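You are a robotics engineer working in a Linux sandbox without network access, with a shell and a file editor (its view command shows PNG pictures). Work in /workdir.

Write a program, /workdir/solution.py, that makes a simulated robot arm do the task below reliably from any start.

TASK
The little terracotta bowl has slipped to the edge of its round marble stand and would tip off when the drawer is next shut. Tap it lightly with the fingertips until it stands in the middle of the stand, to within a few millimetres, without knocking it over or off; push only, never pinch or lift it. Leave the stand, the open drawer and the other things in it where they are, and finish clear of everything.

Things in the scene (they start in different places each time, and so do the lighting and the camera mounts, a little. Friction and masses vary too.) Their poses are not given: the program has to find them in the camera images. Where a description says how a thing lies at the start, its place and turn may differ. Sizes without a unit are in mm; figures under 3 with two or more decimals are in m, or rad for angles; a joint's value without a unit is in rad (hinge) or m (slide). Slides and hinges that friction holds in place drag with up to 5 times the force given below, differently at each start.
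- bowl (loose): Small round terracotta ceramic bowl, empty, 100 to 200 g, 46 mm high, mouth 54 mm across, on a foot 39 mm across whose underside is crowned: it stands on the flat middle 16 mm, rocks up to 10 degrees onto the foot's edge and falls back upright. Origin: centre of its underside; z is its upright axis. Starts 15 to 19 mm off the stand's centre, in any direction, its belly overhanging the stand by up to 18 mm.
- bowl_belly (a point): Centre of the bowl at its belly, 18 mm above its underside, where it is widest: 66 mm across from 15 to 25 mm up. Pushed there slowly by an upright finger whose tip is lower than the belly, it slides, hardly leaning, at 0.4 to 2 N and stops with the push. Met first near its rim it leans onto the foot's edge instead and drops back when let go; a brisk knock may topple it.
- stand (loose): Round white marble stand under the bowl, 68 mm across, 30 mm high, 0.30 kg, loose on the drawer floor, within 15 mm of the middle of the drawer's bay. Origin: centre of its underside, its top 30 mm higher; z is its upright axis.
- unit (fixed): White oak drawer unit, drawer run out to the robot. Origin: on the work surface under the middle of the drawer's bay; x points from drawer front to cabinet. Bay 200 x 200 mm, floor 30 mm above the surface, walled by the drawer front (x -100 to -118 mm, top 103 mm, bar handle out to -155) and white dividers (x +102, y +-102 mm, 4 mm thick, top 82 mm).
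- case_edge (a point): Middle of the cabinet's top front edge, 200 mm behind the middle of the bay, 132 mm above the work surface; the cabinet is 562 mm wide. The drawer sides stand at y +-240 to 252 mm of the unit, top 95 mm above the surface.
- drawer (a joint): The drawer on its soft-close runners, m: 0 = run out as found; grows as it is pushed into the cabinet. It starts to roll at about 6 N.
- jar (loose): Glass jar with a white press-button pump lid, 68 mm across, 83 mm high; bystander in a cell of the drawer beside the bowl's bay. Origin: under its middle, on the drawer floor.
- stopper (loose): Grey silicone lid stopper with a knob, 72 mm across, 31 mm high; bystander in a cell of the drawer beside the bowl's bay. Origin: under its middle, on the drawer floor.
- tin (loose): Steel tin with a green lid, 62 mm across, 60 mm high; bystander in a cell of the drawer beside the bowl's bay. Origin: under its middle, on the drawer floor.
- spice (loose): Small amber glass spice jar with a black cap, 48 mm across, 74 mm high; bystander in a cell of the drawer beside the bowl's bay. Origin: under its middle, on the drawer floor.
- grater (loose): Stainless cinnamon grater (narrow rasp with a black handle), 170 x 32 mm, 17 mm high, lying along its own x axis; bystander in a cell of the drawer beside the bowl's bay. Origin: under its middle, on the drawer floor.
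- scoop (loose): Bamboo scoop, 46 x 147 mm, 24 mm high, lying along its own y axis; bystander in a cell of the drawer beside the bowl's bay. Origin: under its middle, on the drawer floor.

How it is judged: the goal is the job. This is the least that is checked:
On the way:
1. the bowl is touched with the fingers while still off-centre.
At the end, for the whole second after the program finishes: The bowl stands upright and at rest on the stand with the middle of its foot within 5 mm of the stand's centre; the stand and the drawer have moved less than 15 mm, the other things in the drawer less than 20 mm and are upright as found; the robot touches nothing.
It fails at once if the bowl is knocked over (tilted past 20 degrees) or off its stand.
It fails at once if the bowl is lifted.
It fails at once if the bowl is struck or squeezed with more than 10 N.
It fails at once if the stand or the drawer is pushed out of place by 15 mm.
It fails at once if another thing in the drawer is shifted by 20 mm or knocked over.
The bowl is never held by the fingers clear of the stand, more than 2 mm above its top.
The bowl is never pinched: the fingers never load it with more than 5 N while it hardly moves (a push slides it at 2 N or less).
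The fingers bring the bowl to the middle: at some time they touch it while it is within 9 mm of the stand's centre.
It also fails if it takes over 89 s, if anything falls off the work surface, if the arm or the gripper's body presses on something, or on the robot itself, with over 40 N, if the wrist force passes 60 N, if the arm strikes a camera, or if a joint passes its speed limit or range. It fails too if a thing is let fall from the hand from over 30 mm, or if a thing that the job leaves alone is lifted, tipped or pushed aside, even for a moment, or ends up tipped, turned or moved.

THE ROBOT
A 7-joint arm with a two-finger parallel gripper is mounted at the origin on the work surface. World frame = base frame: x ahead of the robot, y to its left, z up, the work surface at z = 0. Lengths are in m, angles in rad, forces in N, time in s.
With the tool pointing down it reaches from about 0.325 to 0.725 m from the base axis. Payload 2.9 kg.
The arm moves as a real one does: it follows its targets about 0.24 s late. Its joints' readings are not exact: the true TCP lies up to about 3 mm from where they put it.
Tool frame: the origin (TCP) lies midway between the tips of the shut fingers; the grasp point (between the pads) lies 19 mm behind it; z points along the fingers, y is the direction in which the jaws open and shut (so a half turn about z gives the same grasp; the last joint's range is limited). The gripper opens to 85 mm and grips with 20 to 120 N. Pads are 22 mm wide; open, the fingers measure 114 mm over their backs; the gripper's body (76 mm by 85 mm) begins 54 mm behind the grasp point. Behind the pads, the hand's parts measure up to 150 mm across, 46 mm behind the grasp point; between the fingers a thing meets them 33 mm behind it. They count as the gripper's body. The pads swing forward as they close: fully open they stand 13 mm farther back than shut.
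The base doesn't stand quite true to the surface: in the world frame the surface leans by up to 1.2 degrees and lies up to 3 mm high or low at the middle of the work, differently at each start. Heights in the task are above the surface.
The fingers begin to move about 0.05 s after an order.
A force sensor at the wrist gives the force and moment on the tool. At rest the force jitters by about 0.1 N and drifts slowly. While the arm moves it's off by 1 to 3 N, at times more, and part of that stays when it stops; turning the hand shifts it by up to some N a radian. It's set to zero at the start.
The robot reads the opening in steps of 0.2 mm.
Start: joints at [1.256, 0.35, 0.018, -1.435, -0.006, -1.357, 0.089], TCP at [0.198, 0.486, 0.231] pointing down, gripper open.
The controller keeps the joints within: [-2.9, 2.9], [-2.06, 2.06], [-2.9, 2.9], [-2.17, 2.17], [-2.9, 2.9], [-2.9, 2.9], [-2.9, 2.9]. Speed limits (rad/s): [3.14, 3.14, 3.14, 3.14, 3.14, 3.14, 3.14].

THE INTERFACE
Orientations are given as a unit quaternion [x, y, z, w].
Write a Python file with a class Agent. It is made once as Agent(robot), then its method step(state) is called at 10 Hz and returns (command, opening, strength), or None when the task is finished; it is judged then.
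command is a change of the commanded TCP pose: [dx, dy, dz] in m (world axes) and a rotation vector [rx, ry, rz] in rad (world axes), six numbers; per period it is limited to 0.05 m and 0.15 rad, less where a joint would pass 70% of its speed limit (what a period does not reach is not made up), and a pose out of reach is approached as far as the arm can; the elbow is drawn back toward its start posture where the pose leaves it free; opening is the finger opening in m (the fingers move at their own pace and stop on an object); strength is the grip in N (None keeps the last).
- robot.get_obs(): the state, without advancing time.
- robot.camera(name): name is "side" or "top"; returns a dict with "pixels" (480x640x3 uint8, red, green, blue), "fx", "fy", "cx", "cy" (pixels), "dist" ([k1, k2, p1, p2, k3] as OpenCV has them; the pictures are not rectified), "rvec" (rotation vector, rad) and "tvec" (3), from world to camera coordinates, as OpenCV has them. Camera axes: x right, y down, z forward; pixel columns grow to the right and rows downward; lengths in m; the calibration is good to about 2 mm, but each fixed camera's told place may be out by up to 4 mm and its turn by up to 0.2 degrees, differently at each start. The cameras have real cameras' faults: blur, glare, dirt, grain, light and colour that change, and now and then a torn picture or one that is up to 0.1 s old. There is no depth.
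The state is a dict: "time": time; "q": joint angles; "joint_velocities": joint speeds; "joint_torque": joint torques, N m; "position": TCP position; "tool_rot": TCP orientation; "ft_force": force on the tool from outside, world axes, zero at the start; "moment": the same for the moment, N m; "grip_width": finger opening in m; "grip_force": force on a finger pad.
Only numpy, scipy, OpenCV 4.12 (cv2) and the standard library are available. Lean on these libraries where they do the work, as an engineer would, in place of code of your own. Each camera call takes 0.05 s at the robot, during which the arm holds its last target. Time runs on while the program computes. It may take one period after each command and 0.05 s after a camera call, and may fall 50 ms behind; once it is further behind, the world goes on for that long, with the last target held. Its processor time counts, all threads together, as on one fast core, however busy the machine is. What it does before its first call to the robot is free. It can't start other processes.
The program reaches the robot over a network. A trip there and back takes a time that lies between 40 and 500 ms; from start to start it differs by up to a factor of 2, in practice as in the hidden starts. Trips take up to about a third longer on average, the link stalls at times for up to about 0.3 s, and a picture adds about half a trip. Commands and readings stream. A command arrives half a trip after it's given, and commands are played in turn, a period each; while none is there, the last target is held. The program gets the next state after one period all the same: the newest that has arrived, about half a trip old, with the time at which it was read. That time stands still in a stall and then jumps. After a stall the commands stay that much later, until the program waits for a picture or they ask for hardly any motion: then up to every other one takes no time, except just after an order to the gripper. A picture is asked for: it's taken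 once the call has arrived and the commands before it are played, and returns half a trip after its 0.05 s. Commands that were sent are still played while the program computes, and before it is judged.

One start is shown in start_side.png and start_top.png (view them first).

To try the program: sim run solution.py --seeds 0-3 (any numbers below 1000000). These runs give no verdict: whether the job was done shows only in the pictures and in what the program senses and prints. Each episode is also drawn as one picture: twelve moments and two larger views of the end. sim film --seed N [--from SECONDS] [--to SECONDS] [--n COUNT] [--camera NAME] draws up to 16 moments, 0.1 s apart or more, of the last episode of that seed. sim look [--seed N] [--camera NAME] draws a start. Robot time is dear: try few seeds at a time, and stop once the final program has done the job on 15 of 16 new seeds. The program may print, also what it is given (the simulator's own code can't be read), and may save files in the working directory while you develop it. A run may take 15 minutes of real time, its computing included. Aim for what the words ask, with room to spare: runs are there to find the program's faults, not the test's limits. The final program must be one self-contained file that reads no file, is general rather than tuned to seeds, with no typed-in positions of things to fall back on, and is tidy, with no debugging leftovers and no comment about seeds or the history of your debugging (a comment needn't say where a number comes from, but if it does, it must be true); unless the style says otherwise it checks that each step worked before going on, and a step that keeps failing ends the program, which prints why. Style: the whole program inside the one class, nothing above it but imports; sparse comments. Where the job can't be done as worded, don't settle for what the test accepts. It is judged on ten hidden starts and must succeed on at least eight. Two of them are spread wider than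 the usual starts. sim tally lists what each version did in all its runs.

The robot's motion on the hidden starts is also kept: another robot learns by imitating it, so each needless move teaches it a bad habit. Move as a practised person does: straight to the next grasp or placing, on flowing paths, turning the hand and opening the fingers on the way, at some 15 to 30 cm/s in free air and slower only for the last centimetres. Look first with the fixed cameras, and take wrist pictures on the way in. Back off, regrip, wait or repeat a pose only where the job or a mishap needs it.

View /workdir/start_side.png

View /workdir/start_top.png

```bash
cd /workdir; ls -la; sim --help; sim run --help; sim look --help; sim film --help; nproc; python3 -c "import matplotlib; print(1)"
```

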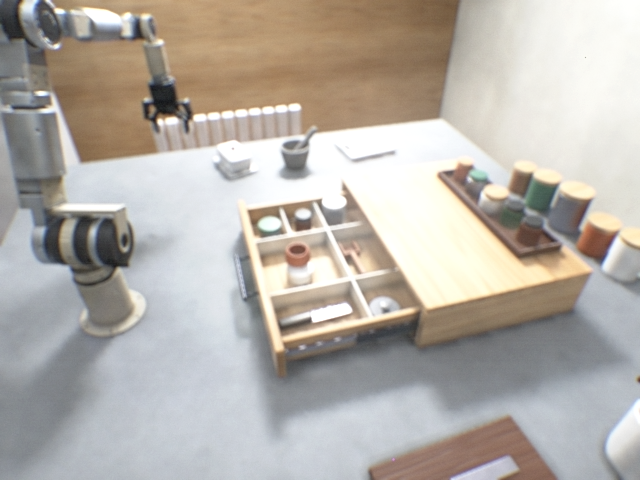

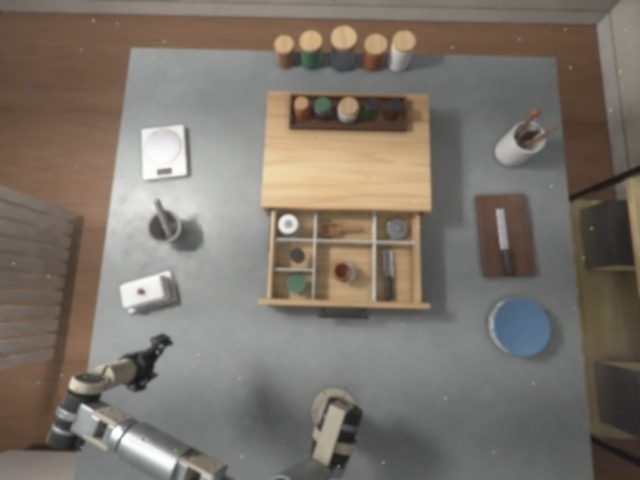

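```text
total 720
drwxr-xr-x  3 agent agent   4096 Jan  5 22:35 .
drwxr-xr-x 23 root  root    4096 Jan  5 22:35 ..
drwxr-xr-x  2 agent agent   4096 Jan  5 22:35 pics
-rw-r--r--  1 agent agent 378566 Jan  1  1970 start_side.png
-rw-r--r--  1 agent agent 342582 Jan  1  1970 start_top.png
usage: sim [-h] {run,look,film,tally} ...

positional arguments:
  {run,look,film,tally}

options:
  -h, --help            show this help message and exit
usage: sim run [-h] [--seeds SEEDS] [--film] program

positional arguments:
  program

options:
  -h, --help     show this help message and exit
  --seeds SEEDS
  --film
usage: sim look [-h] [--seed SEED] [--camera CAMERA]

options:
  -h, --help       show this help message and exit
  --seed SEED
  --camera CAMERA
usage: sim film [-h] [--seed SEED] [--from START] [--to STOP] [--n N]
                [--camera CAMERA]

options:
  -h, --help       show this help message and exit
  --seed SEED
  --from START
  --to STOP
  --n N
  --camera CAMERA
4
Traceback (most recent call last):
  File "<string>", line 1, in <module>
    import matplotlib; print(1)
    ^^^^^^^^^^^^^^^^^
ModuleNotFoundError: No module named 'matplotlib'
```

```bash
cd /workdir; mkdir -p data; cat > cap.py <<'E'
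import numpy as np, pickle, os, time
class Agent:
    def __init__(s, robot): s.r=robot
    def step(s, st):
        d={'state':st,'side':[],'top':[]}
        for i in range(4):
            for n in ('side','top'):
                d[n].append(s.r.camera(n)); print(n, s.r.get_obs()['time'])
        print(st); print({k:v for k,v in d['side'][0].items() if k!='pixels'});print({k:v for k,v in d['top'][0].items() if k!='pixels'})
        f='data/c_%d.pkl'%int(abs(d['top'][0]['tvec'][0])*1e7); print(f)
        pickle.dump(d,open(f,'wb'))
        return None
E
time sim run cap.py --seeds 0-5; ls data pics
```

```text
seed 0: ran (4.81 s)
  peaks (forces smoothed over 0.04 s; joint_speed as a share of its limit): {'wrist_N': 0.01, 'joint_speed': 0.0}
  printed:
    side 0.2667
    top 0.7333
    side 1.1667
    top 1.6
    side 2.0583
    top 2.5
    side 2.9583
    top 3.3833
    {'time': 0.0, 'q': array([ 1.25420467,  0.34980019,  0.02225015, -1.43475391, -0.00615557,
           -1.35563461,  0.09083914]), 'joint_velocities': array([-0.00363787, -0.00239094, -0.00303685,  0.00061498,  0.00128655,
            0.00595913,  0.00020645]), 'joint_torque': array([-4.21923686e-01, -3.56064199e+01, -1.59152337e+00,  1.71982889e+01,
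           -2.08824252e+00, -1.08342097e-01,  1.01640448e-02]), 'position': array([0.19662463, 0.4875783 , 0.23101087]), 'tool_rot': array([ 8.29379701e-01,  5.58684266e-01,  6.92817405e-05, -1.09424581e-03]), 'ft_force': array([0., 0., 0.]), 'moment': array([-0.00140651, -0.00090978, -0.00211562]), 'grip_force': 0.0, 'grip_width': 0.08537399999999999}
    {'fx': 434.21, 'fy': 433.64, 'cx': 319.42, 'cy': 237.98, 'dist': array([-0.05131,  0.06301, -0.00028,  0.00131, -0.0217 ]), 'rvec': array([ 2.19282983, -0.33431132,  0.17331803]), 'tvec': array([-0.52991557,  0.19220723,  1.05239652])}
    {'fx': 348.24, 'fy': 348.24, 'cx': 324.1666666666667, 'cy': 243.71333333333334, 'dist': array([0., 0., 0., 0., 0.]), 'rvec': array([ 2.12494379, -2.13909975,  0.16584594]), 'tvec': array([0.02072083, 0.56642389, 1.15288209])}
    data/c_207208.pkl
seed 1: ran (4.23 s)
  peaks (forces smoothed over 0.04 s; joint_speed as a share of its limit): {'wrist_N': 0.49, 'joint_speed': 0.0}
  printed:
    side 0.25
    top 0.6167
    side 0.9917
    top 1.3583
    side 1.7333
    top 2.0833
    side 2.4417
    top 2.825
    {'time': 0.0, 'q': array([ 1.25978447e+00,  3.49791367e-01,  2.22072527e-02, -1.43475972e+00,
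           -1.19671433e-03, -1.35656612e+00,  9.11279242e-02]), 'joint_velocities': array([-0.0099848 , -0.00091767,  0.0046655 ,  0.00427823,  0.00712374,
            0.00267709,  0.0020782 ]), 'joint_torque': array([-8.27314501e-01, -3.49464664e+01, -1.71413459e+00,  1.73025425e+01,
           -1.13551425e+00,  1.23570274e-02,  9.98168706e-03]), 'position': array([0.19236683, 0.4887557 , 0.23076543]), 'tool_rot': array([ 0.82820119,  0.56042158, -0.00182448, -0.00266803]), 'ft_force': array([0., 0., 0.]), 'moment': array([ 0.00208771, -0.00477659,  0.0014132 ]), 'grip_force': 0.0, 'grip_width': 0.08537399999999999}
    {'fx': 434.21, 'fy': 433.64, 'cx': 319.42, 'cy': 237.98, 'dist': array([-0.05131,  0.06301, -0.00028,  0.00131, -0.0217 ]), 'rvec': array([ 2.21161685, -0.38354769,  0.13457296]), 'tvec': array([-0.5153426 ,  0.22302457,  1.05766121])}
    {'fx': 348.24, 'fy': 348.24, 'cx': 324.1666666666667, 'cy': 243.71333333333334, 'dist': array([0., 0., 0., 0., 0.]), 'rvec': array([ 2.11859615, -2.16164477,  0.16754554]), 'tvec': array([0.04149432, 0.56564517, 1.17930923])}
    data/c_414943.pkl
seed 2: ran (4.57 s)
  peaks (forces smoothed over 0.04 s; joint_speed as a share of its limit): {'wrist_N': 0.01, 'joint_speed': 0.0}
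  printed:
    side 0.275
    top 0.7083
    side 1.125
    top 1.5167
    side 1.925
    top 2.3167
    side 2.7167
    top 3.15
    {'time': 0.0, 'q': array([ 1.2522062 ,  0.34980369,  0.02222759, -1.43475324, -0.0061553 ,
           -1.35558018,  0.09091501]), 'joint_velocities': array([ 0.00211308,  0.00053945,  0.00201879, -0.00214956,  0.00114703,
            0.00157764,  0.00016438]), 'joint_torque': array([ 1.18180546e-02, -3.57406298e+01, -1.56164365e+00,  1.71766537e+01,
           -2.07572497e+00, -1.31144042e-01, -1.72328005e-03]), 'position': array([0.19761349, 0.48719544, 0.23101008]), 'tool_rot': array([ 8.29964630e-01,  5.57814913e-01,  9.26247830e-05, -1.10753220e-03]), 'ft_force': array([0., 0., 0.]), 'moment': array([ 0.00052578,  0.00274305, -0.00149397]), 'grip_force': 0.0, 'grip_width': 0.08537399999999999}
    {'fx': 434.21, 'fy': 433.64, 'cx': 319.42, 'cy': 237.98, 'dist': array([-0.05131,  0.06301, -0.00028,  0.00131, -0.0217 ]), 'rvec': array([ 2.22089082, -0.35857958,  0.18494806]), 'tvec': array([-0.53581531,  0.19447765,  1.05723595])}
    {'fx': 348.24, 'fy': 348.24, 'cx': 324.1666666666667, 'cy': 243.71333333333334, 'dist': array([0., 0., 0., 0., 0.]), 'rvec': array([ 2.15498264, -2.12100003,  0.19668283]), 'tvec': array([0.00836439, 0.5684507 , 1.1727692 ])}
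    data/c_83643.pkl
seed 3: ran (3.58 s)
  peaks (forces smoothed over 0.04 s; joint_speed as a share of its limit): {'wrist_N': 0.93, 'joint_speed': 0.0}
  printed:
    side 0.1917
    top 0.475
    side 0.7583
    top 1.0417
    side 1.325
    top 1.6083
    side 1.9083
    top 2.1917
    {'time': 0.0, 'q': array([ 1.25152724,  0.35494295,  0.02212818, -1.44147436, -0.00606945,
           -1.35568442,  0.09102732]), 'joint_velocities': array([-0.0035176 ,  0.00028168, -0.00099809, -0.00200035,  0.00320223,
           -0.00323381,  0.00023556]), 'joint_torque': array([ 4.68529419e-01, -2.37776872e+01, -1.34671651e+00,  1.22453779e+01,
           -2.08939587e+00, -1.04760993e-01,  1.22880284e-02]), 'position': array([0.1971518 , 0.48447451, 0.22580154]), 'tool_rot': array([ 0.83019371,  0.55744996, -0.004604  ,  0.00259785]), 'ft_force': array([0., 0., 0.]), 'moment': array([-0.00138946, -0.00193161, -0.00295376]), 'grip_force': 0.0, 'grip_width': 0.08537399999999999}
    {'fx': 434.21, 'fy': 433.64, 'cx': 319.42, 'cy': 237.98, 'dist': array([-0.05131,  0.06301, -0.00028,  0.00131, -0.0217 ]), 'rvec': array([ 2.19789172, -0.33916638,  0.20444992]), 'tvec': array([-0.51422101,  0.18725795,  1.02592089])}
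    {'fx': 348.24, 'fy': 348.24, 'cx': 324.1666666666667, 'cy': 243.71333333333334, 'dist': array([0., 0., 0., 0., 0.]), 'rvec': array([ 2.15591934, -2.10837852,  0.15232169]), 'tvec': array([0.03305064, 0.54588015, 1.17687191])}
    data/c_330506.pkl
seed 4: ran (3.83 s)
  peaks (forces smoothed over 0.04 s; joint_speed as a share of its limit): {'wrist_N': 0.2, 'joint_speed': 0.01}
  printed:
    side 0.225
    top 0.525
    side 0.85
    top 1.1583
    side 1.4917
    top 1.8167
    side 2.125
    top 2.4333
    {'time': 0.0, 'q': array([ 1.26006347,  0.35469365,  0.02227106, -1.43476068, -0.00594136,
           -1.35701891,  0.09092326]), 'joint_velocities': array([-0.00744184, -0.00150915, -0.00562264,  0.00169921, -0.00103271,
           -0.00174408,  0.00026416]), 'joint_torque': array([-2.99849399e-01, -2.33191156e+01, -1.66184193e+00,  1.72665433e+01,
           -2.33402935e+00,  2.76863663e-03, -4.44092707e-03]), 'position': array([0.19357086, 0.48833446, 0.22843153]), 'tool_rot': array([ 8.27769032e-01,  5.61063053e-01, -2.46678377e-03,  7.71296225e-04]), 'ft_force': array([0., 0., 0.]), 'moment': array([ 0.00548636, -0.00394054,  0.00589173]), 'grip_force': 0.0, 'grip_width': 0.08537399999999999}
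    {'fx': 434.21, 'fy': 433.64, 'cx': 319.42, 'cy': 237.98, 'dist': array([-0.05131,  0.06301, -0.00028,  0.00131, -0.0217 ]), 'rvec': array([ 2.229112  , -0.29872028,  0.13060492]), 'tvec': array([-0.51100915,  0.18784574,  1.10274094])}
    {'fx': 348.24, 'fy': 348.24, 'cx': 324.1666666666667, 'cy': 243.71333333333334, 'dist': array([0., 0., 0., 0., 0.]), 'rvec': array([ 2.14451307, -2.11846882,  0.16214814]), 'tvec': array([0.03012763, 0.57034939, 1.1824544 ])}
    data/c_301276.pkl
seed 5: ran (3.72 s)
  peaks (forces smoothed over 0.04 s; joint_speed as a share of its limit): {'wrist_N': 0.01, 'joint_speed': 0.0}
  printed:
    side 0.2167
    top 0.5083
    side 0.825
    top 1.125
    side 1.425
    top 1.725
    side 1.9833
    top 2.3333
    {'time': 0.0, 'q': array([ 1.25495332e+00,  3.49801524e-01,  2.23073010e-02, -1.43475831e+00,
           -1.03213339e-03, -1.35559112e+00,  9.11561975e-02]), 'joint_velocities': array([-0.00162126, -0.00411858,  0.00094686,  0.00085437,  0.00131812,
           -0.00449388, -0.00202942]), 'joint_torque': array([-4.39441510e-01, -3.58169915e+01, -1.24643673e+00,  1.71497202e+01,
           -1.18291050e+00, -1.36860869e-01,  1.46649200e-02]), 'position': array([0.19472202, 0.48815002, 0.23074942]), 'tool_rot': array([ 0.82954436,  0.55843045, -0.00150508, -0.00305338]), 'ft_force': array([0., 0., 0.]), 'moment': array([-0.00046366,  0.00124107,  0.00198945]), 'grip_force': 0.0, 'grip_width': 0.08537399999999999}
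    {'fx': 434.21, 'fy': 433.64, 'cx': 319.42, 'cy': 237.98, 'dist': array([-0.05131,  0.06301, -0.00028,  0.00131, -0.0217 ]), 'rvec': array([ 2.17637632, -0.38180016,  0.15607932]), 'tvec': array([-0.50821841,  0.23043747,  1.05334912])}
    {'fx': 348.24, 'fy': 348.24, 'cx': 324.1666666666667, 'cy': 243.71333333333334, 'dist': array([0., 0., 0., 0., 0.]), 'rvec': array([ 2.12302201, -2.1546018 ,  0.17127846]), 'tvec': array([0.02792855, 0.55637433, 1.16722885])}
    data/c_279285.pkl
6 run
data:
c_207208.pkl
c_279285.pkl
c_301276.pkl
c_330506.pkl
c_414943.pkl
c_83643.pkl

pics:

real	0m27.411s
user	0m0.039s
sys	0m0.012s
```

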